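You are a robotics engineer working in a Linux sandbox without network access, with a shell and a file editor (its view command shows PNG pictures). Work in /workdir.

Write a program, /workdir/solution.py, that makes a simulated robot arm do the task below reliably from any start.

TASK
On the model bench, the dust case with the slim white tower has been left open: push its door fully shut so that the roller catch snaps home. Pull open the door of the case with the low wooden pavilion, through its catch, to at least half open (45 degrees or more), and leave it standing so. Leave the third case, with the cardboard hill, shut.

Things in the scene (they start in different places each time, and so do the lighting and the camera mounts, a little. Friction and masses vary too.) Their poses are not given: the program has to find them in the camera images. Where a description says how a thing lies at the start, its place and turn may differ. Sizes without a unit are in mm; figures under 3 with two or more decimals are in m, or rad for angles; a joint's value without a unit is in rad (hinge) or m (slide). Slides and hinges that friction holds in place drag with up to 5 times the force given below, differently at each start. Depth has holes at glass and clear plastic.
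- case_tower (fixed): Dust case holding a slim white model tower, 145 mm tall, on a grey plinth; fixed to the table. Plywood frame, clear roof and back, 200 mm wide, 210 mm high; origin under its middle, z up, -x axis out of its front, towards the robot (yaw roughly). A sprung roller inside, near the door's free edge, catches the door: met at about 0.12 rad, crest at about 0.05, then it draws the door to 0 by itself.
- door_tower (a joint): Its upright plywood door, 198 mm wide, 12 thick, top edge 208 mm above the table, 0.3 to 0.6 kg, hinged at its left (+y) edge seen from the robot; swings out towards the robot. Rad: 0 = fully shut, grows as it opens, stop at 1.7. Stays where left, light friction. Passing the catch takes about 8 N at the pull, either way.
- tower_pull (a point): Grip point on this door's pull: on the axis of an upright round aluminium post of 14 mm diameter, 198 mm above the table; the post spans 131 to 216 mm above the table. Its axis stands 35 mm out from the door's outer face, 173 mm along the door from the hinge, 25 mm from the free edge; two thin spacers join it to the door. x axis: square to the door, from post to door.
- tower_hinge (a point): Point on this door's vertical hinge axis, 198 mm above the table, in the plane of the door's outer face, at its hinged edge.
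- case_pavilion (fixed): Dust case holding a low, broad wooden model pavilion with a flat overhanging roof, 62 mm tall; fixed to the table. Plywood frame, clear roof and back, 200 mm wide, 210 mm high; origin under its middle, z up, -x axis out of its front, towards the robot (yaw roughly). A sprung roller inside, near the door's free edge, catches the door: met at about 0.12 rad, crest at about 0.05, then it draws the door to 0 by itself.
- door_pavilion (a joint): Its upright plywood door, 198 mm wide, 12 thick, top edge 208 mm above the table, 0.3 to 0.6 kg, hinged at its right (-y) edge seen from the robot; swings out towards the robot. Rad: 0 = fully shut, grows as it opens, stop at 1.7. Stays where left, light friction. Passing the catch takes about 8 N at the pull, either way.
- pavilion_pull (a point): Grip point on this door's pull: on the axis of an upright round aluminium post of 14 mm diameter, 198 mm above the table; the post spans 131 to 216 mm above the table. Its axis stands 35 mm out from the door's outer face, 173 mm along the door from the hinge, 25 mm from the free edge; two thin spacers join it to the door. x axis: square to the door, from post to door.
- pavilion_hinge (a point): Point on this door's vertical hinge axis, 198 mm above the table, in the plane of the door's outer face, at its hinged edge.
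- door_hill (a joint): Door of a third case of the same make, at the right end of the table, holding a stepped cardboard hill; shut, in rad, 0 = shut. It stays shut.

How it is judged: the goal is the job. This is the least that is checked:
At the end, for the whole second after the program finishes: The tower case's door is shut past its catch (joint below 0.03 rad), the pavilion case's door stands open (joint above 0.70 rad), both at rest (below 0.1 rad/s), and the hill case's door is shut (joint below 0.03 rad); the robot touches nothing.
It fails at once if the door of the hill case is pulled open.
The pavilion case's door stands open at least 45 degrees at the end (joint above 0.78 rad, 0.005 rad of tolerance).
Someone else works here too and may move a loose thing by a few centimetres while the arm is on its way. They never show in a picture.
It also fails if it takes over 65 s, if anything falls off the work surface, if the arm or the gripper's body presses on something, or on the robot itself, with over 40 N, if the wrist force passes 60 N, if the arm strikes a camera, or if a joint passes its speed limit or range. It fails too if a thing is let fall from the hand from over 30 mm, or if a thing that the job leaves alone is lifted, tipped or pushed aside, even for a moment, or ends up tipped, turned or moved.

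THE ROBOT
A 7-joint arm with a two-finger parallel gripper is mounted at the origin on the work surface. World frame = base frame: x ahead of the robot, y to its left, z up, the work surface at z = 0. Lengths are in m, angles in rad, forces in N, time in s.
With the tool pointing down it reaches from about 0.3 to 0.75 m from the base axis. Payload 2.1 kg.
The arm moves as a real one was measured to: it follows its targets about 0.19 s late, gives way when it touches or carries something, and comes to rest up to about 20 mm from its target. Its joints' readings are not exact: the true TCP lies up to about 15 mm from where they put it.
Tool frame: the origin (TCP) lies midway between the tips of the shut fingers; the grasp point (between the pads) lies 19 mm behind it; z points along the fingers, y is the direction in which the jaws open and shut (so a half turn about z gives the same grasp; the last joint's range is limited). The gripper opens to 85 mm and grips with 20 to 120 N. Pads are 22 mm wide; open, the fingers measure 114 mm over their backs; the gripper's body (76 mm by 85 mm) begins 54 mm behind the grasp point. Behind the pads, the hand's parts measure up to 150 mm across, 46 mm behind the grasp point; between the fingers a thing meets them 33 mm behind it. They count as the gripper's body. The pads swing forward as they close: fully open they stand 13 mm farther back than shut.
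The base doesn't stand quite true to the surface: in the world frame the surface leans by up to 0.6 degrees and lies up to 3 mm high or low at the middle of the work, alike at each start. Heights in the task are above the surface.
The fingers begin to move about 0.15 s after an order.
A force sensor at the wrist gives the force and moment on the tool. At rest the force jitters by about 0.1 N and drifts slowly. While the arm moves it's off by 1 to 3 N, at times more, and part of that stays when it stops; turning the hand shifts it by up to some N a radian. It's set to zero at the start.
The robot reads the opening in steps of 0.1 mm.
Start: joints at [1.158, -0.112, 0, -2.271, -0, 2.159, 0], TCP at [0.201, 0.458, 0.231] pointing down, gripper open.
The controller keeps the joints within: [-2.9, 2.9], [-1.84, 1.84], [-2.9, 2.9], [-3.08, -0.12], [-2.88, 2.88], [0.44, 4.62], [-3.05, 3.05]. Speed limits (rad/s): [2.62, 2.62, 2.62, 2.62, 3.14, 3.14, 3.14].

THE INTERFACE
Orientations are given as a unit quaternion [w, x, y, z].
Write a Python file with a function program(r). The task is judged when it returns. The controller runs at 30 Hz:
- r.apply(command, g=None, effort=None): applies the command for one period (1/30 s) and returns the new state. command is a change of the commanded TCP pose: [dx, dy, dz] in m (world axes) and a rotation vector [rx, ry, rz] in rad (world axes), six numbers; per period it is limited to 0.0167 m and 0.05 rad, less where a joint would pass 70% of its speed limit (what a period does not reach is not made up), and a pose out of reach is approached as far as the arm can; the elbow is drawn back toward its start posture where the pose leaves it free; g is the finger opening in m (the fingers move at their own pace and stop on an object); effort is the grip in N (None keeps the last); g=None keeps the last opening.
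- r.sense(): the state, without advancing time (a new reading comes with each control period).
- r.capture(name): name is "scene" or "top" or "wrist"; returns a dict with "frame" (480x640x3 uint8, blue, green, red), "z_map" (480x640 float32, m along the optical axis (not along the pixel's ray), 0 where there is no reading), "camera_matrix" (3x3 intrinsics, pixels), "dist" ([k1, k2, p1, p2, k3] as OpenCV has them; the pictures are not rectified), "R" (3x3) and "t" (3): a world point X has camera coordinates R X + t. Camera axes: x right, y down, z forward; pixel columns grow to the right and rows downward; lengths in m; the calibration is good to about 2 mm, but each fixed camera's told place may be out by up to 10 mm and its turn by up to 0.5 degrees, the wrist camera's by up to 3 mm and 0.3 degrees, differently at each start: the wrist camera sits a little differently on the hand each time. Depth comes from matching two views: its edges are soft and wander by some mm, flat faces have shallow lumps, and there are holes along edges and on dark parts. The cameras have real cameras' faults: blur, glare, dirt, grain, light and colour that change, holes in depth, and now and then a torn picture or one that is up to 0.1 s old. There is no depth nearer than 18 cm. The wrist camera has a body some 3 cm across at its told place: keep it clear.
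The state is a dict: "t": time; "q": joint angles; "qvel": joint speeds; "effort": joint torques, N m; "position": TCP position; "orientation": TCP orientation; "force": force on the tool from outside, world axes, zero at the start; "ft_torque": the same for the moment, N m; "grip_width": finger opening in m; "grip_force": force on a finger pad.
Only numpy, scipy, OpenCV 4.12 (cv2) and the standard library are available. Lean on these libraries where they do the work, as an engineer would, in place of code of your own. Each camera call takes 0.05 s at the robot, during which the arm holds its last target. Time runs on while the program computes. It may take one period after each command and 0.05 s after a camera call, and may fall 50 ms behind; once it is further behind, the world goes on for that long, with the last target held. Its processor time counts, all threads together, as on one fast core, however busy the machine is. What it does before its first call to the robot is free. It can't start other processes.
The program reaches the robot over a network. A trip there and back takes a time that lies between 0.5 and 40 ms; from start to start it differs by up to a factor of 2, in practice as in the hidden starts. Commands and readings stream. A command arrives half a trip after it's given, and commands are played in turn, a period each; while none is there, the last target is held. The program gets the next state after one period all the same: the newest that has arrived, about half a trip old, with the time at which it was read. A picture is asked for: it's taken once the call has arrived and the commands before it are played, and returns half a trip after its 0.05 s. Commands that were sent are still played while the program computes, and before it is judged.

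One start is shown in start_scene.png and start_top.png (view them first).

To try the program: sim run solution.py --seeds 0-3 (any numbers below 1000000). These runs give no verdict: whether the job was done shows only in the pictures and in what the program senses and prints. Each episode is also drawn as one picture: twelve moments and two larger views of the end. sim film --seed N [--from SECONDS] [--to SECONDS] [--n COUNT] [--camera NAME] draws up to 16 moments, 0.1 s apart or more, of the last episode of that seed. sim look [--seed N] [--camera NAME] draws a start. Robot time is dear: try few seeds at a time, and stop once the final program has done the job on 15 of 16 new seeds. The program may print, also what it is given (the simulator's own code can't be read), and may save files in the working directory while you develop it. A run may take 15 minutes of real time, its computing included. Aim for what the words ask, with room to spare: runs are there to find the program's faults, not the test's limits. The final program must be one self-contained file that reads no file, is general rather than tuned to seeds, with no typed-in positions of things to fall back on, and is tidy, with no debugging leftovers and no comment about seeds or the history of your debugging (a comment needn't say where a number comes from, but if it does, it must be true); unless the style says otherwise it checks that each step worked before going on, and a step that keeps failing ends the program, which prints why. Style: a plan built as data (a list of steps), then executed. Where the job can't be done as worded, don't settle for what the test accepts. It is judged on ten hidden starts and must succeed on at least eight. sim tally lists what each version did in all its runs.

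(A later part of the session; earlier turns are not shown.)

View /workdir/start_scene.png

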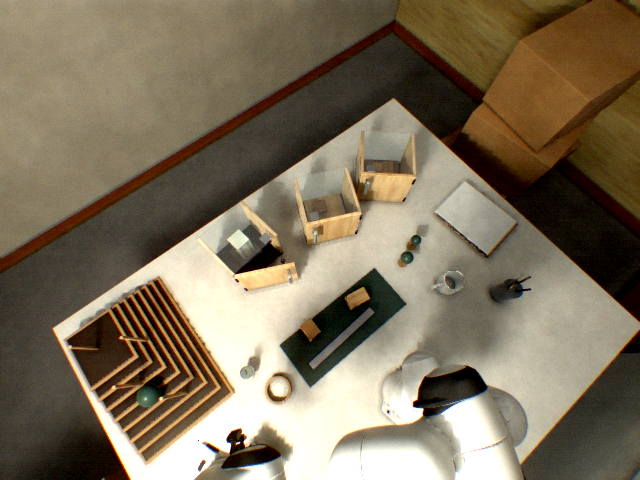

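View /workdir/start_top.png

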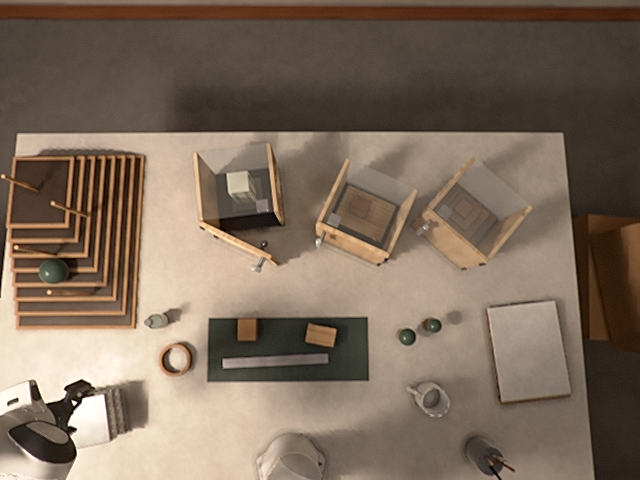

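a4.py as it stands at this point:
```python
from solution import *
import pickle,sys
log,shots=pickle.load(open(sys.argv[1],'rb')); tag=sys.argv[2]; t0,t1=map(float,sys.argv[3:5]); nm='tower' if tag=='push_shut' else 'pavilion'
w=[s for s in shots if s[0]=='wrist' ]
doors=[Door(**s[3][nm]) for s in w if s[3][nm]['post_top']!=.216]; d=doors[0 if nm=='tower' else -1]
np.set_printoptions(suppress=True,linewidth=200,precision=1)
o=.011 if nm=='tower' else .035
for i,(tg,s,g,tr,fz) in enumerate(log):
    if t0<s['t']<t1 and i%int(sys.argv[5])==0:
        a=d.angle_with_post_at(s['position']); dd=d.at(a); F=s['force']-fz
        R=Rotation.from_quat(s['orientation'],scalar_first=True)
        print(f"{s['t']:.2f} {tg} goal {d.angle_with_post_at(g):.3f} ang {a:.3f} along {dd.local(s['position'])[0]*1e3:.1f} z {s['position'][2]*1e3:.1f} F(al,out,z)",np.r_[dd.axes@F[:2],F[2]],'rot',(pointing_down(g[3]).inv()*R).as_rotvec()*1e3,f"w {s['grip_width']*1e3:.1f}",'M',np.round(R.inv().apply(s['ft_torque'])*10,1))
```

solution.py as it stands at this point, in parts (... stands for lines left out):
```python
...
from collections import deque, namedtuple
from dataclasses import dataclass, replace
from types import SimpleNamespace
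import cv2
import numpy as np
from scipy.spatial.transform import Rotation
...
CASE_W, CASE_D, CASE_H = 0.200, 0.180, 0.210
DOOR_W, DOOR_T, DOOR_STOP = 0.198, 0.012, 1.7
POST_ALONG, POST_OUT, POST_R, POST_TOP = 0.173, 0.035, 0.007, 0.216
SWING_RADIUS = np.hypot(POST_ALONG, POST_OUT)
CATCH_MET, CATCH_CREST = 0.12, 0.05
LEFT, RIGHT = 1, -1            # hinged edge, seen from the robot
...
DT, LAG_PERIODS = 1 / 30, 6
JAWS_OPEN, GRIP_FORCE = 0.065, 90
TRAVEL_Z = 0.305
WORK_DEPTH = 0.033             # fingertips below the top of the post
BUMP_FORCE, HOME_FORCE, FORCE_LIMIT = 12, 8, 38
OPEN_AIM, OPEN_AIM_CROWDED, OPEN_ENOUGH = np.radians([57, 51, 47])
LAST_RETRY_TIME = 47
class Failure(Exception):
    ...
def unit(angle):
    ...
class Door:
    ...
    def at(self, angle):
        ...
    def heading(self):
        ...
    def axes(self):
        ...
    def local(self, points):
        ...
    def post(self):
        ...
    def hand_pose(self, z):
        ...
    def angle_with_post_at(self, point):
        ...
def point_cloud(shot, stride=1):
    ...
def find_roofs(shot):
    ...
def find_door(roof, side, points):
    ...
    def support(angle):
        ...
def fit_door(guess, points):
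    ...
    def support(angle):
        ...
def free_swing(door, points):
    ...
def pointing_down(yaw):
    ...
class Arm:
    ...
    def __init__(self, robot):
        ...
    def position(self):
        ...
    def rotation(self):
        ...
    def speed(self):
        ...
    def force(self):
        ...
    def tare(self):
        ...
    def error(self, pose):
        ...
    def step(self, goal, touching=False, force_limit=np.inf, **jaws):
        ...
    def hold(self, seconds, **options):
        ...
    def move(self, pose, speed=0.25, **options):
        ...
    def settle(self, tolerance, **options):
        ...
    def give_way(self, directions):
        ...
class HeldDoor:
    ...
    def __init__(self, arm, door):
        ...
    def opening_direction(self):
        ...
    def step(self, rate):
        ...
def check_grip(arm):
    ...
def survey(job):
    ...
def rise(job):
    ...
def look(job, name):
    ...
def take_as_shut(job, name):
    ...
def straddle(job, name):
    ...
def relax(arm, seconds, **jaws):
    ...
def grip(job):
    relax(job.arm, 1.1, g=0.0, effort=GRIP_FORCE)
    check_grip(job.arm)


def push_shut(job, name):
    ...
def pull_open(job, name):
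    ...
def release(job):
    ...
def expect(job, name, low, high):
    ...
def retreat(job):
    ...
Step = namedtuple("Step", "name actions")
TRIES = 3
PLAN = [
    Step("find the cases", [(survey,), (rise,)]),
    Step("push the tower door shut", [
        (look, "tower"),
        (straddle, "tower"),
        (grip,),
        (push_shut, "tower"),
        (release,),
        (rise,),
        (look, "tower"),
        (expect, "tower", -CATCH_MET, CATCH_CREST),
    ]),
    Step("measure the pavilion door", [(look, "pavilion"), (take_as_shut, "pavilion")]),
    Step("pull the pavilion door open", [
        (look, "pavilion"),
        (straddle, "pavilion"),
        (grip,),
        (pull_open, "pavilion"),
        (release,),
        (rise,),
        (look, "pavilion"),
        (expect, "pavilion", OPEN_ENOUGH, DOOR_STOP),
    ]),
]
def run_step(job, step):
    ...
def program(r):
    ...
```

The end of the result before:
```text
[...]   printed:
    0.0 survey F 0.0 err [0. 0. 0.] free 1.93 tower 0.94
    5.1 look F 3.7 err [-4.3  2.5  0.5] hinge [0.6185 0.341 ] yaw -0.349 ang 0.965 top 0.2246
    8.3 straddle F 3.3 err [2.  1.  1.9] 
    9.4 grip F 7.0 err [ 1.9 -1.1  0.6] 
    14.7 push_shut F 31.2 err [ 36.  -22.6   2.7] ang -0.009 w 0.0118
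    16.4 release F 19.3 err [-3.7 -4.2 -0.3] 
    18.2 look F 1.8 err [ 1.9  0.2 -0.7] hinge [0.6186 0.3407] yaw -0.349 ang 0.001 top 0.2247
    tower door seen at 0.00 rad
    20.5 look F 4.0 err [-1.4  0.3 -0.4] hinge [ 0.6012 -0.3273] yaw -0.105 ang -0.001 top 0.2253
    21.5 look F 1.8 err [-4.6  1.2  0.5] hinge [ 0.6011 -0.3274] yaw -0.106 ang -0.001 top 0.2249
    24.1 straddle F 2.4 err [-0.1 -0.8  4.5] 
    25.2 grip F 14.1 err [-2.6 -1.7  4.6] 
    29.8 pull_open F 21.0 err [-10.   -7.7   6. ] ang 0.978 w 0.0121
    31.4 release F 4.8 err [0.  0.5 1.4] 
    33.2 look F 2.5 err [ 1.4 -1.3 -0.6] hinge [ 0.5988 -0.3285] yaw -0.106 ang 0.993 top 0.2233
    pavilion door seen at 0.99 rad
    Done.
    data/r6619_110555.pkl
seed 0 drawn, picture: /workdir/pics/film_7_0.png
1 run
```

```bash
cd /workdir; python3 a4.py data/r6619_110555.pkl push_shut 11.8 16.5 3; sed -i "s/d=doors\[0 if nm=='tower' else -1\]/d=doors[0]/" a4.py; python3 a4.py data/r6619_110555.pkl pull_open 25 31.5 3
```

View /workdir/pics/film_7_0.png

```text
11.83 push_shut goal 0.226 ang 0.335 along 173.0 z 191.2 F(al,out,z) [-4.7  2.4 -0.9] rot [11.4 -1.3 40.7] w 11.8 M [ 3.5 -2.7 -4. ]
11.93 push_shut goal 0.204 ang 0.309 along 172.8 z 191.3 F(al,out,z) [-4.7  1.3  0. ] rot [12.  -0.3 39. ] w 11.8 M [ 0.5 -2.9 -4. ]
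12.03 push_shut goal 0.185 ang 0.283 along 172.7 z 191.3 F(al,out,z) [-3.3  2.1 -0.2] rot [12.6  0.7 38.3] w 11.8 M [-1.9 -3.  -3.8]
12.13 push_shut goal 0.167 ang 0.259 along 172.5 z 191.3 F(al,out,z) [-3.4  2.1  0.3] rot [13.1  1.8 36.8] w 11.8 M [-3.7 -3.1 -3.5]
12.23 push_shut goal 0.150 ang 0.237 along 172.4 z 191.4 F(al,out,z) [-3.1  2.3  1.3] rot [13.6  2.9 35.1] w 11.8 M [-5.1 -3.  -3.3]
12.33 push_shut goal 0.133 ang 0.216 along 172.3 z 191.4 F(al,out,z) [-3.3  2.2  1.6] rot [14.1  4.  33.6] w 11.8 M [-6.3 -3.  -3. ]
12.43 push_shut goal 0.116 ang 0.196 along 172.2 z 191.4 F(al,out,z) [-3.   2.1  1.3] rot [14.5  5.1 32.4] w 11.8 M [-7.1 -2.9 -2.9]
12.53 push_shut goal 0.099 ang 0.176 along 172.1 z 191.5 F(al,out,z) [-3.5  2.3  1.6] rot [14.9  6.2 31.7] w 11.8 M [-8.1 -3.1 -2.7]
12.63 push_shut goal 0.082 ang 0.157 along 172.0 z 191.5 F(al,out,z) [-2.6  2.3  1.9] rot [15.3  7.4 31.3] w 11.8 M [-9.2 -3.4 -2.7]
12.73 push_shut goal 0.065 ang 0.138 along 171.9 z 191.5 F(al,out,z) [-2.2  1.9  2.1] rot [15.7  8.6 31.1] w 11.8 M [-10.   -3.7  -2.7]
12.83 push_shut goal 0.048 ang 0.119 along 171.9 z 191.5 F(al,out,z) [-2.5  1.8  2.2] rot [15.8  9.7 31.2] w 11.8 M [-10.   -3.6  -2.5]
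12.93 push_shut goal 0.031 ang 0.112 along 171.8 z 191.5 F(al,out,z) [-2.3  4.4  2.6] rot [15.   6.4 26.2] w 11.8 M [ -9.2 -10.9  -1.1]
13.03 push_shut goal 0.014 ang 0.111 along 171.9 z 191.5 F(al,out,z) [-2.5  5.4  2.6] rot [13.7  3.3 13.4] w 11.8 M [ -8.5 -13.2   0.6]
13.13 push_shut goal -0.003 ang 0.111 along 171.9 z 191.5 F(al,out,z) [-2.7  7.   2.8] rot [13.3  0.1  8.8] w 11.8 M [ -7.9 -16.    1. ]
13.23 push_shut goal -0.020 ang 0.110 along 171.9 z 191.5 F(al,out,z) [-2.6  8.3  2.6] rot [12.8 -3.1  7.1] w 11.8 M [ -7.6 -18.5   1.2]
13.33 push_shut goal -0.036 ang 0.108 along 171.9 z 191.5 F(al,out,z) [-2.3  9.7  2.7] rot [12.4 -5.9  6.6] w 11.8 M [ -7.2 -20.9   1. ]
13.43 push_shut goal -0.053 ang 0.107 along 172.0 z 191.5 F(al,out,z) [-2.5 11.5  3. ] rot [12.  -9.2  6.2] w 11.8 M [ -7.2 -23.5   1.2]
13.53 push_shut goal -0.070 ang 0.107 along 172.0 z 191.5 F(al,out,z) [-2.7 12.9  2.9] rot [ 11.3 -12.5   5. ] w 11.8 M [ -6.8 -26.    1.2]
13.63 push_shut goal -0.086 ang 0.106 along 172.1 z 191.4 F(al,out,z) [-2.2 13.9  2.9] rot [ 10.6 -15.9   3.9] w 11.8 M [ -6.7 -28.4   1.4]
13.73 push_shut goal -0.102 ang 0.106 along 172.1 z 191.4 F(al,out,z) [-2.4 15.   3. ] rot [  9.9 -19.3   3.3] w 11.8 M [ -6.4 -30.8   1.5]
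13.83 push_shut goal -0.119 ang 0.103 along 172.1 z 191.4 F(al,out,z) [-2.2 16.2  3.2] rot [  9.4 -21.6   3.5] w 11.8 M [ -6.1 -32.7   0.9]
13.93 push_shut goal -0.135 ang 0.101 along 172.2 z 191.4 F(al,out,z) [-2.4 17.8  3.3] rot [  8.9 -25.1   3.9] w 11.8 M [ -5.8 -35.2   1.3]
14.03 push_shut goal -0.151 ang 0.097 along 172.2 z 191.4 F(al,out,z) [-2.9 18.6  3. ] rot [  8.3 -27.5   3.8] w 11.8 M [ -5.3 -36.3   0.9]
14.13 push_shut goal -0.167 ang 0.092 along 172.2 z 191.4 F(al,out,z) [-2.9 19.5  3.4] rot [  7.7 -30.    3.7] w 11.8 M [ -5.  -38.2   0.6]
14.23 push_shut goal -0.184 ang 0.084 along 172.2 z 191.4 F(al,out,z) [-2.3 18.5  2.1] rot [  7.5 -31.6   6.2] w 11.8 M [ -7.3 -33.7   0.2]
14.33 push_shut goal -0.201 ang 0.065 along 172.2 z 191.4 F(al,out,z) [-2.6 16.8  2.1] rot [  8.3 -30.9  14.2] w 11.8 M [ -7.  -30.4  -1.4]
14.43 push_shut goal -0.218 ang 0.028 along 172.2 z 191.4 F(al,out,z) [-4.2  9.7 -2.1] rot [ 10.6 -28.5  29.8] w 11.8 M [ -5.5 -10.8  -4.4]
14.53 push_shut goal -0.233 ang -0.002 along 172.0 z 191.6 F(al,out,z) [-4.6 17.7  0.3] rot [ 11.8 -34.9  51.6] w 11.8 M [ -6.  -33.5  -4.9]
14.63 push_shut goal -0.239 ang -0.002 along 171.9 z 191.6 F(al,out,z) [-1.  18.   2.5] rot [  9.6 -38.4  18.9] w 11.8 M [-12.6 -33.3  -1.2]
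14.73 release goal -0.237 ang -0.002 along 171.9 z 191.5 F(al,out,z) [-1.9 19.   2.8] rot [  9.1 -39.9   5.3] w 11.8 M [ -9.5 -36.7   0.5]
14.83 release goal -0.210 ang -0.002 along 171.9 z 191.5 F(al,out,z) [-1.6 18.8  2.6] rot [  8.8 -40.8   2.7] w 11.8 M [-10.2 -35.7   0.9]
14.93 release goal -0.161 ang -0.001 along 171.8 z 191.5 F(al,out,z) [-0.2 17.3  2.8] rot [  8.9 -41.    2.5] w 11.8 M [-13.9 -32.3   0.7]
15.03 release goal -0.102 ang -0.000 along 171.7 z 191.5 F(al,out,z) [ 1.9 15.5  3.2] rot [  8.9 -41.1   2. ] w 11.8 M [-18.8 -27.7   0.6]
15.13 release goal -0.047 ang 0.001 along 171.7 z 191.4 F(al,out,z) [ 2.7 12.   4. ] rot [  6.7 -39.7  -1.2] w 11.8 M [-19.6 -17.7   1.3]
15.23 release goal -0.010 ang 0.002 along 171.8 z 191.4 F(al,out,z) [2.4 6.4 2.6] rot [  4.  -37.4  -5.7] w 11.8 M [-16.8  -5.5   2.2]
15.33 release goal -0.000 ang 0.003 along 171.7 z 191.4 F(al,out,z) [2.7 4.2 2.5] rot [  3.5 -32.8  -8.1] w 11.8 M [-17.9  -0.6   2.6]
15.43 release goal 0.002 ang 0.003 along 171.6 z 191.5 F(al,out,z) [2.3 2.5 2.1] rot [  4.2 -27.1  -8.3] w 11.8 M [-17.7   1.8   2.6]
15.53 release goal 0.003 ang 0.002 along 171.6 z 191.5 F(al,out,z) [2.1 2.3 1.9] rot [  5.  -24.3  -8.4] w 11.8 M [-17.5   1.9   2.6]
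15.63 release goal 0.003 ang 0.002 along 171.6 z 191.5 F(al,out,z) [1.8 2.  2.1] rot [  5.5 -23.6  -8.4] w 11.8 M [-17.4   1.7   2.5]
15.73 release goal 0.003 ang 0.002 along 171.6 z 191.5 F(al,out,z) [1.8 2.  2.2] rot [  5.6 -23.6  -8.4] w 11.8 M [-17.4   1.7   2.6]
15.83 release goal 0.003 ang 0.002 along 171.6 z 191.5 F(al,out,z) [1.8 2.  2.2] rot [  5.5 -23.6  -8.4] w 11.8 M [-17.4   1.7   2.6]
15.93 release goal 0.003 ang -0.000 along 170.7 z 191.1 F(al,out,z) [-1.1 -0.2 -0.6] rot [  8.4 -20.1  -8.7] w 20.1 M [0.  0.8 0.1]
16.03 release goal 0.003 ang -0.003 along 168.4 z 191.6 F(al,out,z) [-1.1 -0.6  0.3] rot [ 13.8 -13.7 -10.6] w 35.1 M [0.  0.9 0.2]
16.13 release goal 0.003 ang -0.002 along 167.2 z 191.8 F(al,out,z) [-1.1 -0.1 -0.1] rot [ 15.6 -11.7 -12.2] w 50.0 M [-0.   0.7  0.1]
16.23 release goal 0.003 ang -0.001 along 166.9 z 191.8 F(al,out,z) [-1.1 -0.2 -0. ] rot [ 16.  -11.3 -12.7] w 64.1 M [0.  0.8 0.1]
16.33 release goal 0.003 ang -0.002 along 166.9 z 191.8 F(al,out,z) [-0.9 -0.1  0.1] rot [ 16.1 -11.2 -12.5] w 65.0 M [-0.   0.7  0.1]
16.43 rise goal 0.003 ang -0.003 along 167.1 z 191.8 F(al,out,z) [-0.7 -0.  -0. ] rot [ 16.2 -11.2 -12.2] w 65.0 M [-0.1  0.7  0.1]
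25.03 grip goal 0.008 ang -0.005 along 175.2 z 187.8 F(al,out,z) [2.  3.7 2.4] rot [ -0.1  -2.  -13.2] w 12.1 M [-2.  -7.   0.4]
25.13 grip goal 0.009 ang -0.005 along 175.2 z 187.8 F(al,out,z) [2.  3.7 2.3] rot [ -0.1  -2.  -13.3] w 12.1 M [-2.2 -6.9  0.6]
25.23 grip goal 0.011 ang -0.005 along 175.2 z 187.8 F(al,out,z) [2.  3.6 2.2] rot [ -0.   -2.  -13.5] w 12.1 M [-2.2 -6.9  0.6]
25.33 pull_open goal 0.016 ang -0.005 along 175.2 z 187.8 F(al,out,z) [2.1 3.7 2.1] rot [  0.1  -2.  -13.7] w 12.1 M [-2.1 -6.9  0.6]
25.43 pull_open goal 0.029 ang -0.005 along 175.2 z 187.8 F(al,out,z) [2.2 2.9 2. ] rot [  0.1  -2.1 -13.7] w 12.1 M [-2.2 -5.   0.6]
25.53 pull_open goal 0.046 ang -0.004 along 175.2 z 187.7 F(al,out,z) [2.2 1.  1.2] rot [  0.3  -2.2 -13.3] w 12.1 M [-2.5  0.1  0.6]
25.63 pull_open goal 0.063 ang -0.004 along 175.2 z 187.7 F(al,out,z) [ 2.4 -0.1  1.2] rot [  0.4  -1.1 -12.9] w 12.1 M [-1.7  2.2  0.6]
25.73 pull_open goal 0.080 ang -0.004 along 175.2 z 187.7 F(al,out,z) [ 2.7 -1.7  1.1] rot [  0.2   2.3 -12.7] w 12.1 M [-0.3  5.5  0.9]
25.83 pull_open goal 0.097 ang -0.004 along 175.2 z 187.7 F(al,out,z) [ 2.8 -3.8  0.7] rot [ -0.1   6.7 -12.7] w 12.1 M [0.9 8.5 1. ]
25.93 pull_open goal 0.113 ang -0.004 along 175.2 z 187.7 F(al,out,z) [ 2.9 -5.6  0.4] rot [ -0.4  11.2 -12.5] w 12.1 M [ 1.6 11.3  1.2]
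26.03 pull_open goal 0.130 ang -0.004 along 175.2 z 187.7 F(al,out,z) [ 3.2 -7.4  0.3] rot [ -0.7  15.6 -12.1] w 12.1 M [ 2.5 14.1  1.3]
26.13 pull_open goal 0.147 ang -0.003 along 175.2 z 187.7 F(al,out,z) [ 3.4 -9.3 -0.3] rot [ -1.1  19.9 -11.7] w 12.1 M [ 3.2 16.9  1.4]
26.23 pull_open goal 0.163 ang -0.003 along 175.2 z 187.7 F(al,out,z) [  3.5 -10.9  -0.8] rot [ -1.4  24.2 -11.4] w 12.1 M [ 3.9 19.6  1.5]
26.33 pull_open goal 0.180 ang -0.003 along 175.1 z 187.7 F(al,out,z) [  3.6 -12.6  -1.2] rot [ -1.8  28.3 -10.9] w 12.1 M [ 4.7 22.3  1.6]
26.43 pull_open goal 0.196 ang -0.003 along 175.1 z 187.7 F(al,out,z) [  3.6 -14.3  -1.5] rot [ -2.1  32.4 -10.6] w 12.1 M [ 5.6 25.1  1.7]
26.53 pull_open goal 0.212 ang -0.000 along 175.1 z 187.7 F(al,out,z) [  4.5 -15.6  -2.2] rot [-2.3 35.4 -9.3] w 12.1 M [ 6.4 27.1  1.3]
26.63 pull_open goal 0.228 ang 0.002 along 175.2 z 187.6 F(al,out,z) [  4.3 -16.8  -2.1] rot [-2.7 39.2 -6.1] w 12.1 M [ 6.3 29.7  1.1]
26.73 pull_open goal 0.245 ang 0.002 along 175.1 z 187.6 F(al,out,z) [  4.2 -18.7  -2.8] rot [-3.2 43.8 -5. ] w 12.1 M [ 7.4 33.1  1.1]
26.83 pull_open goal 0.261 ang 0.006 along 175.1 z 187.6 F(al,out,z) [  4.7 -19.1  -3. ] rot [-3.5 46.6 -2. ] w 12.1 M [ 8.9 35.   0.5]
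26.93 pull_open goal 0.277 ang 0.010 along 175.2 z 187.6 F(al,out,z) [  3.7 -19.   -1. ] rot [-3.9 50.4  2.4] w 12.1 M [ 4.5 33.4 -0.3]
27.03 pull_open goal 0.293 ang 0.024 along 175.1 z 187.5 F(al,out,z) [  4.1 -18.7  -1.1] rot [-4.  49.9  9.8] w 12.1 M [ 7.  33.8 -1.7]
27.13 pull_open goal 0.310 ang 0.048 along 175.1 z 187.5 F(al,out,z) [  3.5 -12.8   0.7] rot [-4.1 47.2 20.5] w 12.1 M [ 5.  18.5 -4.3]
27.23 pull_open goal 0.328 ang 0.095 along 175.1 z 187.5 F(al,out,z) [ 2.7 -6.5  0. ] rot [-5.3 40.8 37.9] w 12.1 M [ 3.2  5.9 -8.1]
27.33 pull_open goal 0.348 ang 0.156 along 175.0 z 187.4 F(al,out,z) [ 3.1 -6.  -0.5] rot [-6.5 33.8 65.4] w 12.1 M [  4.6  10.1 -10.1]
27.43 pull_open goal 0.374 ang 0.201 along 174.9 z 187.3 F(al,out,z) [ 2.7 -5.2  0.3] rot [-6.5 29.1 68.1] w 12.1 M [ 4.8 10.4 -9.3]
27.53 pull_open goal 0.404 ang 0.233 along 174.9 z 187.2 F(al,out,z) [ 3.5 -4.6  1.2] rot [-6.4 26.  53.7] w 12.1 M [ 5.2  7.7 -7.2]
27.63 pull_open goal 0.438 ang 0.264 along 174.9 z 187.1 F(al,out,z) [ 4.  -3.3  1.4] rot [-6.  23.2 44.7] w 12.1 M [ 4.6  6.7 -6.1]
27.73 pull_open goal 0.472 ang 0.299 along 174.9 z 187.1 F(al,out,z) [ 3.2 -3.8  0.1] rot [-5.3 20.4 43.9] w 12.1 M [ 2.8  8.5 -6.5]
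27.83 pull_open goal 0.506 ang 0.334 along 174.9 z 187.0 F(al,out,z) [ 4.2 -4.  -0. ] rot [-4.5 17.8 45.1] w 12.1 M [ 2.2  9.9 -6.7]
27.93 pull_open goal 0.541 ang 0.370 along 174.9 z 186.9 F(al,out,z) [ 2.7 -3.3 -0.8] rot [-3.5 15.3 45.9] w 12.1 M [ 0.7 10.8 -6.7]
28.03 pull_open goal 0.576 ang 0.406 along 174.9 z 186.8 F(al,out,z) [ 3.5 -4.5 -0.1] rot [-2.5 13.1 46.2] w 12.1 M [ 0.1 11.7 -6.8]
28.13 pull_open goal 0.610 ang 0.443 along 174.9 z 186.8 F(al,out,z) [ 4.1 -4.6 -1. ] rot [-1.4 11.1 46.5] w 12.1 M [-0.4 12.4 -6.9]
28.23 pull_open goal 0.645 ang 0.479 along 174.9 z 186.7 F(al,out,z) [ 4.2 -3.7 -1.3] rot [-0.5  9.6 46.5] w 12.1 M [-0.5 12.5 -6.8]
28.33 pull_open goal 0.679 ang 0.516 along 174.9 z 186.7 F(al,out,z) [ 4.4 -4.3 -0.5] rot [ 0.1  8.7 46.3] w 12.1 M [-0.6 12.5 -6.7]
28.43 pull_open goal 0.713 ang 0.552 along 174.9 z 186.6 F(al,out,z) [ 3.9 -3.1 -0.9] rot [ 0.5  8.3 46.1] w 12.1 M [-1.  12.5 -6.8]
28.53 pull_open goal 0.747 ang 0.588 along 174.9 z 186.6 F(al,out,z) [ 3.7 -3.6 -1.1] rot [ 0.9  8.  45.9] w 12.1 M [-1.4 12.4 -6.9]
28.63 pull_open goal 0.781 ang 0.625 along 174.8 z 186.5 F(al,out,z) [ 4.1 -4.4 -1.2] rot [ 1.3  7.8 45.9] w 12.1 M [-1.6 12.4 -6.9]
28.73 pull_open goal 0.816 ang 0.661 along 174.8 z 186.5 F(al,out,z) [ 4.7 -3.9 -1.3] rot [ 2.   7.5 45.9] w 12.1 M [-1.7 12.1 -6.9]
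28.83 pull_open goal 0.850 ang 0.698 along 174.8 z 186.4 F(al,out,z) [ 3.8 -3.4 -1.5] rot [ 2.6  7.4 45.9] w 12.1 M [-2.1 11.9 -6.9]
28.93 pull_open goal 0.884 ang 0.734 along 174.8 z 186.4 F(al,out,z) [ 3.9 -4.6 -0.9] rot [ 3.2  7.4 45.9] w 12.1 M [-2.6 11.7 -6.9]
29.03 pull_open goal 0.917 ang 0.771 along 174.8 z 186.3 F(al,out,z) [ 4.7 -4.4 -1. ] rot [ 3.8  7.5 45.9] w 12.1 M [-2.8 11.3 -6.9]
29.13 pull_open goal 0.945 ang 0.807 along 174.7 z 186.3 F(al,out,z) [ 3.8 -5.  -0.9] rot [ 4.3  7.7 46.1] w 12.1 M [-2.9 10.9 -6.8]
29.23 pull_open goal 0.970 ang 0.842 along 174.7 z 186.2 F(al,out,z) [ 3.5 -3.4 -1.7] rot [ 4.6  7.9 46. ] w 12.1 M [-2.6 10.  -6.6]
29.33 pull_open goal 0.989 ang 0.875 along 174.7 z 186.2 F(al,out,z) [ 4.5 -4.2  0.3] rot [ 4.8  8.3 45. ] w 12.1 M [-1.6  8.9 -6.2]
29.43 pull_open goal 1.004 ang 0.903 along 174.6 z 186.2 F(al,out,z) [ 4.4 -3.4  0.3] rot [ 4.8  8.5 41.7] w 12.1 M [-1.5  7.3 -5.6]
29.53 pull_open goal 1.016 ang 0.927 along 174.6 z 186.2 F(al,out,z) [ 5.7 -3.6 -1.1] rot [ 4.7  8.8 37.3] w 12.1 M [-1.4  5.5 -4.9]
29.63 pull_open goal 1.024 ang 0.948 along 174.6 z 186.1 F(al,out,z) [ 4.5 -2.7 -1.2] rot [ 4.5  9.  33. ] w 12.1 M [-2.   4.  -4.3]
29.73 pull_open goal 1.032 ang 0.964 along 174.6 z 186.1 F(al,out,z) [ 4.4 -2.6 -0.3] rot [ 4.4  9.1 29.1] w 12.1 M [-2.5  2.8 -3.6]
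29.83 release goal 1.036 ang 0.978 along 174.6 z 186.1 F(al,out,z) [ 3.9 -2.7 -0.3] rot [ 4.2  9.2 20.8] w 12.1 M [-3.   1.7 -3. ]
29.93 release goal 1.026 ang 0.990 along 174.6 z 186.1 F(al,out,z) [ 2.9 -2.4 -1.1] rot [4.1 9.2 6.5] w 12.1 M [-5.4  1.5 -2.8]
30.03 release goal 1.009 ang 0.996 along 174.6 z 186.1 F(al,out,z) [ 1.6 -2.2 -1.8] rot [4.  9.2 0.2] w 12.1 M [-7.6  1.6 -2.6]
30.13 release goal 0.990 ang 0.995 along 174.6 z 186.1 F(al,out,z) [ 1.8 -1.1 -1.3] rot [ 4.   9.1 -0.7] w 12.1 M [-7.5 -1.6 -2.6]
30.23 release goal 0.977 ang 0.993 along 174.6 z 186.1 F(al,out,z) [ 2.4 -0.3 -0.6] rot [ 3.9  8.6 -2.1] w 12.1 M [-5.9 -3.6 -2.2]
30.33 release goal 0.974 ang 0.986 along 174.6 z 186.1 F(al,out,z) [3.2 0.6 0.8] rot [ 3.8  8.5 -4.6] w 12.1 M [-3.7 -6.4 -1. ]
30.43 release goal 0.974 ang 0.980 along 174.6 z 186.1 F(al,out,z) [3.5 1.2 1.3] rot [ 3.9  8.3 -6.8] w 12.1 M [-2.3 -8.3 -0. ]
30.53 release goal 0.975 ang 0.980 along 174.6 z 186.1 F(al,out,z) [3.7 0.7 1.5] rot [ 3.8  8.2 -7.1] w 12.1 M [-2.1 -7.3 -0. ]
30.63 release goal 0.975 ang 0.980 along 174.6 z 186.1 F(al,out,z) [3.6 0.7 1.5] rot [ 3.8  8.1 -7.1] w 12.1 M [-2.2 -7.   0. ]
30.73 release goal 0.976 ang 0.980 along 174.6 z 186.1 F(al,out,z) [3.6 0.5 1.5] rot [ 3.8  8.  -7.1] w 12.1 M [-2.3 -6.5  0. ]
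30.83 release goal 0.976 ang 0.980 along 174.6 z 186.1 F(al,out,z) [3.5 0.4 1.5] rot [ 3.8  7.9 -7.1] w 12.1 M [-2.4 -6.5  0. ]
30.93 release goal 0.976 ang 0.981 along 174.9 z 185.4 F(al,out,z) [1.4 0.1 0.4] rot [ 4.8  7.6 -6.9] w 20.4 M [ 0.4 -0.5  0. ]
31.03 release goal 0.976 ang 0.980 along 175.1 z 184.8 F(al,out,z) [1.  0.  0.3] rot [ 6.   7.2 -7.1] w 35.4 M [-0.1 -0.5  0. ]
31.13 release goal 0.976 ang 0.979 along 175.1 z 184.7 F(al,out,z) [ 1.  -0.   0.6] rot [ 6.1  7.1 -7.6] w 50.3 M [-0.2 -0.3 -0. ]
31.23 release goal 0.976 ang 0.978 along 175.1 z 184.7 F(al,out,z) [ 1.  -0.3  0.4] rot [ 6.1  7.1 -7.9] w 64.2 M [-0.2 -0.3  0. ]
31.33 release goal 0.976 ang 0.978 along 175.1 z 184.7 F(al,out,z) [ 1.  -0.2  0.5] rot [ 6.1  7.  -7.9] w 65.0 M [-0.2 -0.4  0.1]
31.43 rise goal 0.976 ang 0.978 along 175.1 z 184.7 F(al,out,z) [ 0.9 -0.1  0.4] rot [ 6.1  7.  -7.8] w 65.0 M [-0.1 -0.3  0.1]
```

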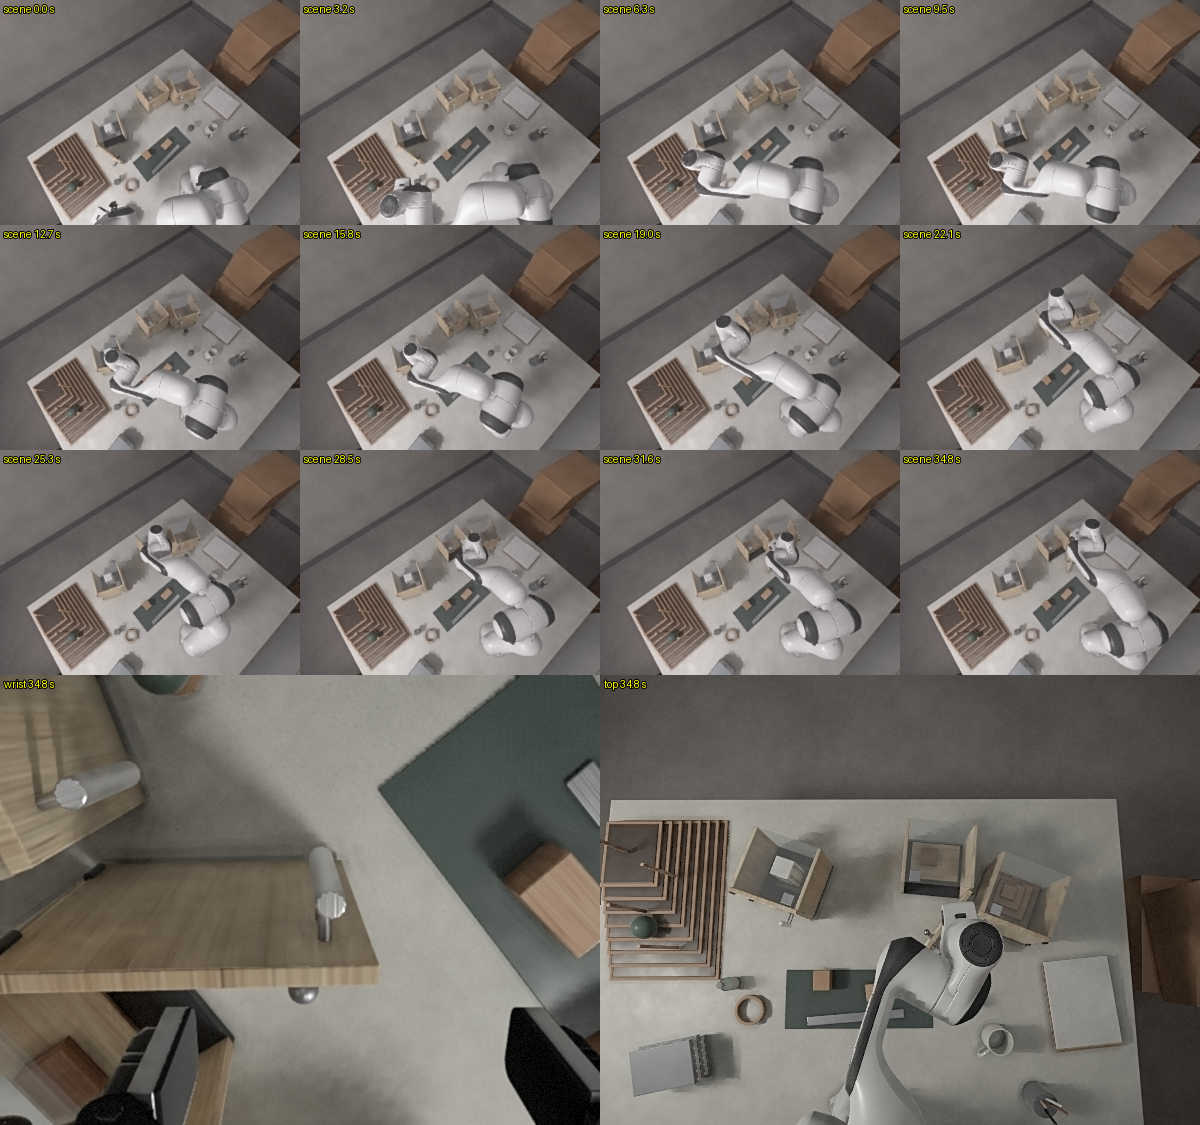

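```bash
cd /workdir; cat > p.py <<'E'
s=open('solution.py').read()
s=s.replace("12, 8, 38","12, 8, 46")
s=s.replace('''    relax(job.arm, 1.1, g=0.0, effort=GRIP_FORCE)
    check_grip(job.arm)
''','''    """Close the jaws, slowly over the last stretch so that they do not knock the post."""
    relax(job.arm, 0.2, g=0.030)
    for opening in np.arange(0.030, 0.008, -0.001):
        relax(job.arm, DT, g=opening)
    relax(job.arm, 0.5, g=0.0)
    check_grip(job.arm)
''')
open('solution.py','w').write(s)
E
python3 p.py; cat solution.py dbg.py > t.py; sim run t.py --seeds 1-5
```

```text
seed 1: ran (35.01 s, 1.21 s of it while the program computed)
  peaks (forces smoothed over 0.04 s; joint_speed as a share of its limit): {'wrist_N': 18.21, 'joint_speed': 0.25}
  printed:
    0.0 survey F 0.0 err [0. 0. 0.] free 2.43 tower 0.44
    5.6 look F 3.4 err [-0.7  0.9 -1.2] hinge [ 0.5518 -0.0871] yaw 0.209 ang 0.466 top 0.2243
    8.7 straddle F 2.2 err [ 1.4 -1.1  3.5] 
    10.1 grip F 3.2 err [-2.3 -3.9  1.8] 
    13.5 push_shut F 27.5 err [31.1 -1.8  2.1] ang -0.007 w 0.0120
    15.1 release F 17.7 err [-3.7  2.2  0.2] 
    16.9 look F 1.4 err [ 0.6 -0.8  0. ] hinge [ 0.5515 -0.0873] yaw 0.209 ang -0.000 top 0.2251
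    tower door seen at -0.00 rad
    19.9 look F 2.1 err [-0.2  0.2 -0.1] hinge [0.6188 0.092 ] yaw 0.384 ang 0.000 top 0.2261
    21.0 look F 1.5 err [-0.5  0.   0.3] hinge [0.6183 0.0909] yaw 0.384 ang -0.004 top 0.2256
    24.1 straddle F 1.6 err [1.7 1.5 1.3] 
    25.6 grip F 7.3 err [-1.3 -4.5  1.4] 
    30.2 pull_open F 18.4 err [ -3.9 -15.6   2.1] ang 0.975 w 0.0118
    31.8 release F 5.1 err [0.  1.3 0.7] 
    33.6 look F 1.9 err [0.2 0.3 0.3] hinge [0.6179 0.0904] yaw 0.384 ang 0.996 top 0.2243
    pavilion door seen at 1.00 rad
    Done.
    data/r7620_84512.pkl
seed 2: ran (33.94 s, 1.32 s of it while the program computed)
  peaks (forces smoothed over 0.04 s; joint_speed as a share of its limit): {'wrist_N': 17.61, 'joint_speed': 0.45}
  printed:
    0.0 survey F 0.0 err [0. 0. 0.] free 2.01 tower 0.80
    5.1 look F 2.5 err [-2.   3.2  0.3] hinge [0.6058 0.2553] yaw -0.332 ang 0.820 top 0.2233
    8.2 straddle F 2.0 err [1.6 0.8 3.2] 
    9.6 grip F 6.9 err [-2.3 -0.9  1.5] 
    14.3 push_shut F 23.0 err [ 28.8 -19.8   2.9] ang -0.004 w 0.0120
    15.9 release F 16.9 err [-4.3 -2.6 -0.1] 
    17.7 look F 2.3 err [ 1.9 -0.2 -0.8] hinge [0.6058 0.2555] yaw -0.332 ang 0.006 top 0.2240
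    tower door seen at 0.01 rad
    19.5 look F 3.3 err [-1.6 -0.3 -0.4] hinge [ 0.6125 -0.2755] yaw 0.087 ang -0.012 top 0.2244
    20.6 look F 1.2 err [-5.7  1.7  0.1] hinge [ 0.6121 -0.2758] yaw 0.075 ang -0.003 top 0.2241
    23.1 straddle F 1.8 err [-0.4  0.3  4.5] 
    24.6 grip F 4.0 err [-1.7 -2.4  4.3] 
    29.1 pull_open F 18.5 err [-5.2 -9.6  3.5] ang 0.978 w 0.0121
    30.7 release F 8.8 err [-3.2  0.3  3.1] 
    32.5 look F 1.5 err [ 0.9 -1.5 -0.2] hinge [ 0.6089 -0.2771] yaw 0.075 ang 0.992 top 0.2230
    pavilion door seen at 0.99 rad
    Done.
    data/r7624_125387.pkl
seed 3: ran (34.12 s, 1.15 s of it while the program computed)
  peaks (forces smoothed over 0.04 s; joint_speed as a share of its limit): {'wrist_N': 18.72, 'joint_speed': 0.27}
  printed:
    0.0 survey F 0.0 err [0. 0. 0.] free 0.78 tower 0.52
    5.3 look F 3.3 err [-0.8  0.7 -1.8] hinge [ 0.5843 -0.0591] yaw -0.122 ang 0.539 top 0.2232
    8.3 straddle F 1.6 err [ 1.3 -0.5  3.9] 
    9.8 grip F 3.3 err [-1.9 -2.6  1.8] 
    13.3 push_shut F 25.3 err [ 30.1 -13.8   2.4] ang 0.016 w 0.0120
    14.9 release F 19.0 err [-3.9  1.6  0.1] 
    16.7 look F 1.1 err [ 0.5 -1.8 -0.3] hinge [ 0.5832 -0.0589] yaw -0.122 ang 0.024 top 0.2244
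    tower door seen at 0.02 rad
    19.4 look F 2.8 err [ 1.1 -1.4  0.2] hinge [0.5416 0.049 ] yaw 0.297 ang -0.011 top 0.2243
    20.4 look F 0.9 err [-0.2 -0.1  0.3] hinge [0.5414 0.0494] yaw 0.285 ang -0.001 top 0.2244
    23.4 straddle F 1.9 err [1.8 0.8 2.7] 
    24.8 grip F 5.4 err [-0.7 -2.7  1.2] 
    29.2 pull_open F 19.6 err [ -8.  -17.8  -0. ] ang 0.871 w 0.0120
    30.8 release F 6.0 err [0.2 0.8 0.5] 
    32.7 look F 1.3 err [-0.6 -0.   0.6] hinge [0.5402 0.0472] yaw 0.285 ang 0.881 top 0.2228
    pavilion door seen at 0.88 rad
    Done.
    data/r7621_106060.pkl
seed 4: ran (34.11 s, 1.18 s of it while the program computed)
  peaks (forces smoothed over 0.04 s; joint_speed as a share of its limit): {'wrist_N': 17.77, 'joint_speed': 0.3}
  printed:
    0.0 survey F 0.0 err [0. 0. 0.] free 2.91 tower 0.76
    4.9 look F 3.1 err [-1.5  3.2  0.2] hinge [0.6186 0.2535] yaw -0.227 ang 0.758 top 0.2206
    8.0 straddle F 2.2 err [1.5 0.6 3.3] 
    9.5 grip F 4.1 err [-1.5 -0.4  1.4] 
    13.8 push_shut F 29.5 err [ 30.1 -16.2   3.1] ang 0.001 w 0.0121
    15.4 release F 17.6 err [-4.7 -2.1  0.1] 
    17.3 look F 2.2 err [ 1.7 -0.5 -0.5] hinge [0.6178 0.2523] yaw -0.227 ang 0.009 top 0.2213
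    tower door seen at 0.01 rad
    18.9 look F 3.6 err [-4.8 -0.8  0.3] hinge [ 0.6105 -0.1896] yaw -0.367 ang 0.001 top 0.2227
    19.9 look F 1.2 err [ 2.9  0.2 -2.1] hinge [ 0.6102 -0.1898] yaw -0.365 ang -0.000 top 0.2224
    23.3 straddle F 2.3 err [ 2.2 -0.9 -0.1] 
    24.7 grip F 6.2 err [-2.8 -3.2  1.1] 
    29.3 pull_open F 17.8 err [-13.2 -10.8   3.4] ang 0.977 w 0.0121
    30.9 release F 4.5 err [0.6 1.  0.8] 
    32.7 look F 1.6 err [-0.8 -0.9  1.2] hinge [ 0.6084 -0.19  ] yaw -0.365 ang 0.993 top 0.2202
    pavilion door seen at 0.99 rad
    Done.
    data/r7622_99781.pkl
seed 5: ran (35.85 s, 1.1 s of it while the program computed)
  peaks (forces smoothed over 0.04 s; joint_speed as a share of its limit): {'wrist_N': 18.96, 'joint_speed': 0.29}
  printed:
    0.0 survey F 0.0 err [0. 0. 0.] free 2.47 tower 0.98
    5.1 look F 3.1 err [-0.9  0.6 -1.9] hinge [ 0.5786 -0.0574] yaw 0.035 ang 1.006 top 0.2211
    8.1 straddle F 1.9 err [ 1.3 -0.4  4.1] 
    9.6 grip F 1.6 err [-1.2 -1.   2.1] 
    14.5 push_shut F 23.8 err [32.3 -5.8  2.7] ang -0.001 w 0.0121
    16.1 release F 19.2 err [-4.   1.7  0.4] 
    17.9 look F 2.5 err [ 0.3 -2.1 -0.1] hinge [ 0.5754 -0.0586] yaw 0.035 ang 0.007 top 0.2228
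    tower door seen at 0.01 rad
    20.6 look F 2.6 err [-2.6 -0.1  0.1] hinge [0.6319 0.0441] yaw -0.017 ang -0.013 top 0.2242
    21.6 look F 1.4 err [-1.1  2.3 -0.1] hinge [0.6318 0.044 ] yaw -0.030 ang -0.000 top 0.2241
    25.0 straddle F 1.8 err [2.3 0.9 0.1] 
    26.4 grip F 6.5 err [-1.2 -2.3  1.3] 
    31.1 pull_open F 17.9 err [ -8.1 -13.6   4. ] ang 0.979 w 0.0120
    32.6 release F 4.2 err [ 1.4 -0.8  0.7] 
    34.5 look F 1.3 err [-0.9 -2.4  1.2] hinge [0.6304 0.0406] yaw -0.030 ang 0.991 top 0.2222
    pavilion door seen at 0.99 rad
    Done.
    data/r9710_103828.pkl
seed 1 drawn, picture: /workdir/pics/film_12_1.png
seed 2 drawn, picture: /workdir/pics/film_12_2.png
seed 3 drawn, picture: /workdir/pics/film_12_3.png
seed 4 drawn, picture: /workdir/pics/film_12_4.png
seed 5 drawn, picture: /workdir/pics/film_12_5.png
5 run
```

```bash
cd /workdir; cat > a6.py <<'E'
from solution import *
import pickle,sys
log,shots=pickle.load(open(sys.argv[1],'rb'))
c=shots[0][2]
class R: capture=lambda s,n:c
job=SimpleNamespace(robot=R()); survey(job)
P=point_cloud(c); P=P[(P[:,2]>.012)&(P[:,2]<.25)]; P=P[np.argsort(P[:,2])]
img=np.zeros((900,1280,3),np.uint8)
def px(X): return np.stack([(0.42-X[...,1])*1500,(0.85-X[...,0])*1500],-1).astype(int)
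col=cv2.applyColorMap((P[:,2]/.25*255).astype(np.uint8)[:,None],cv2.COLORMAP_TURBO)[:,0]
for a,cc in zip(px(P),col): cv2.circle(img,tuple(map(int,a)),1,cc.tolist(),-1)
d=job.doors['pavilion']
for a in (0,.785,.89,1.0): cv2.line(img,tuple(map(int,px(d.hinge))),tuple(map(int,px(d.hinge+DOOR_W*d.at(a).axes[0]))),(255,255,255))
w=[s[2]['frame'] for s in shots if s[0]=='wrist']
cv2.imwrite('m.png',np.vstack([img,np.hstack([w[3],w[5]]),np.hstack([w[-1],c['frame']])]))
E
python3 a6.py data/r7621_106060.pkl
```

View /workdir/m.png

View /workdir/pics/film_12_3.png

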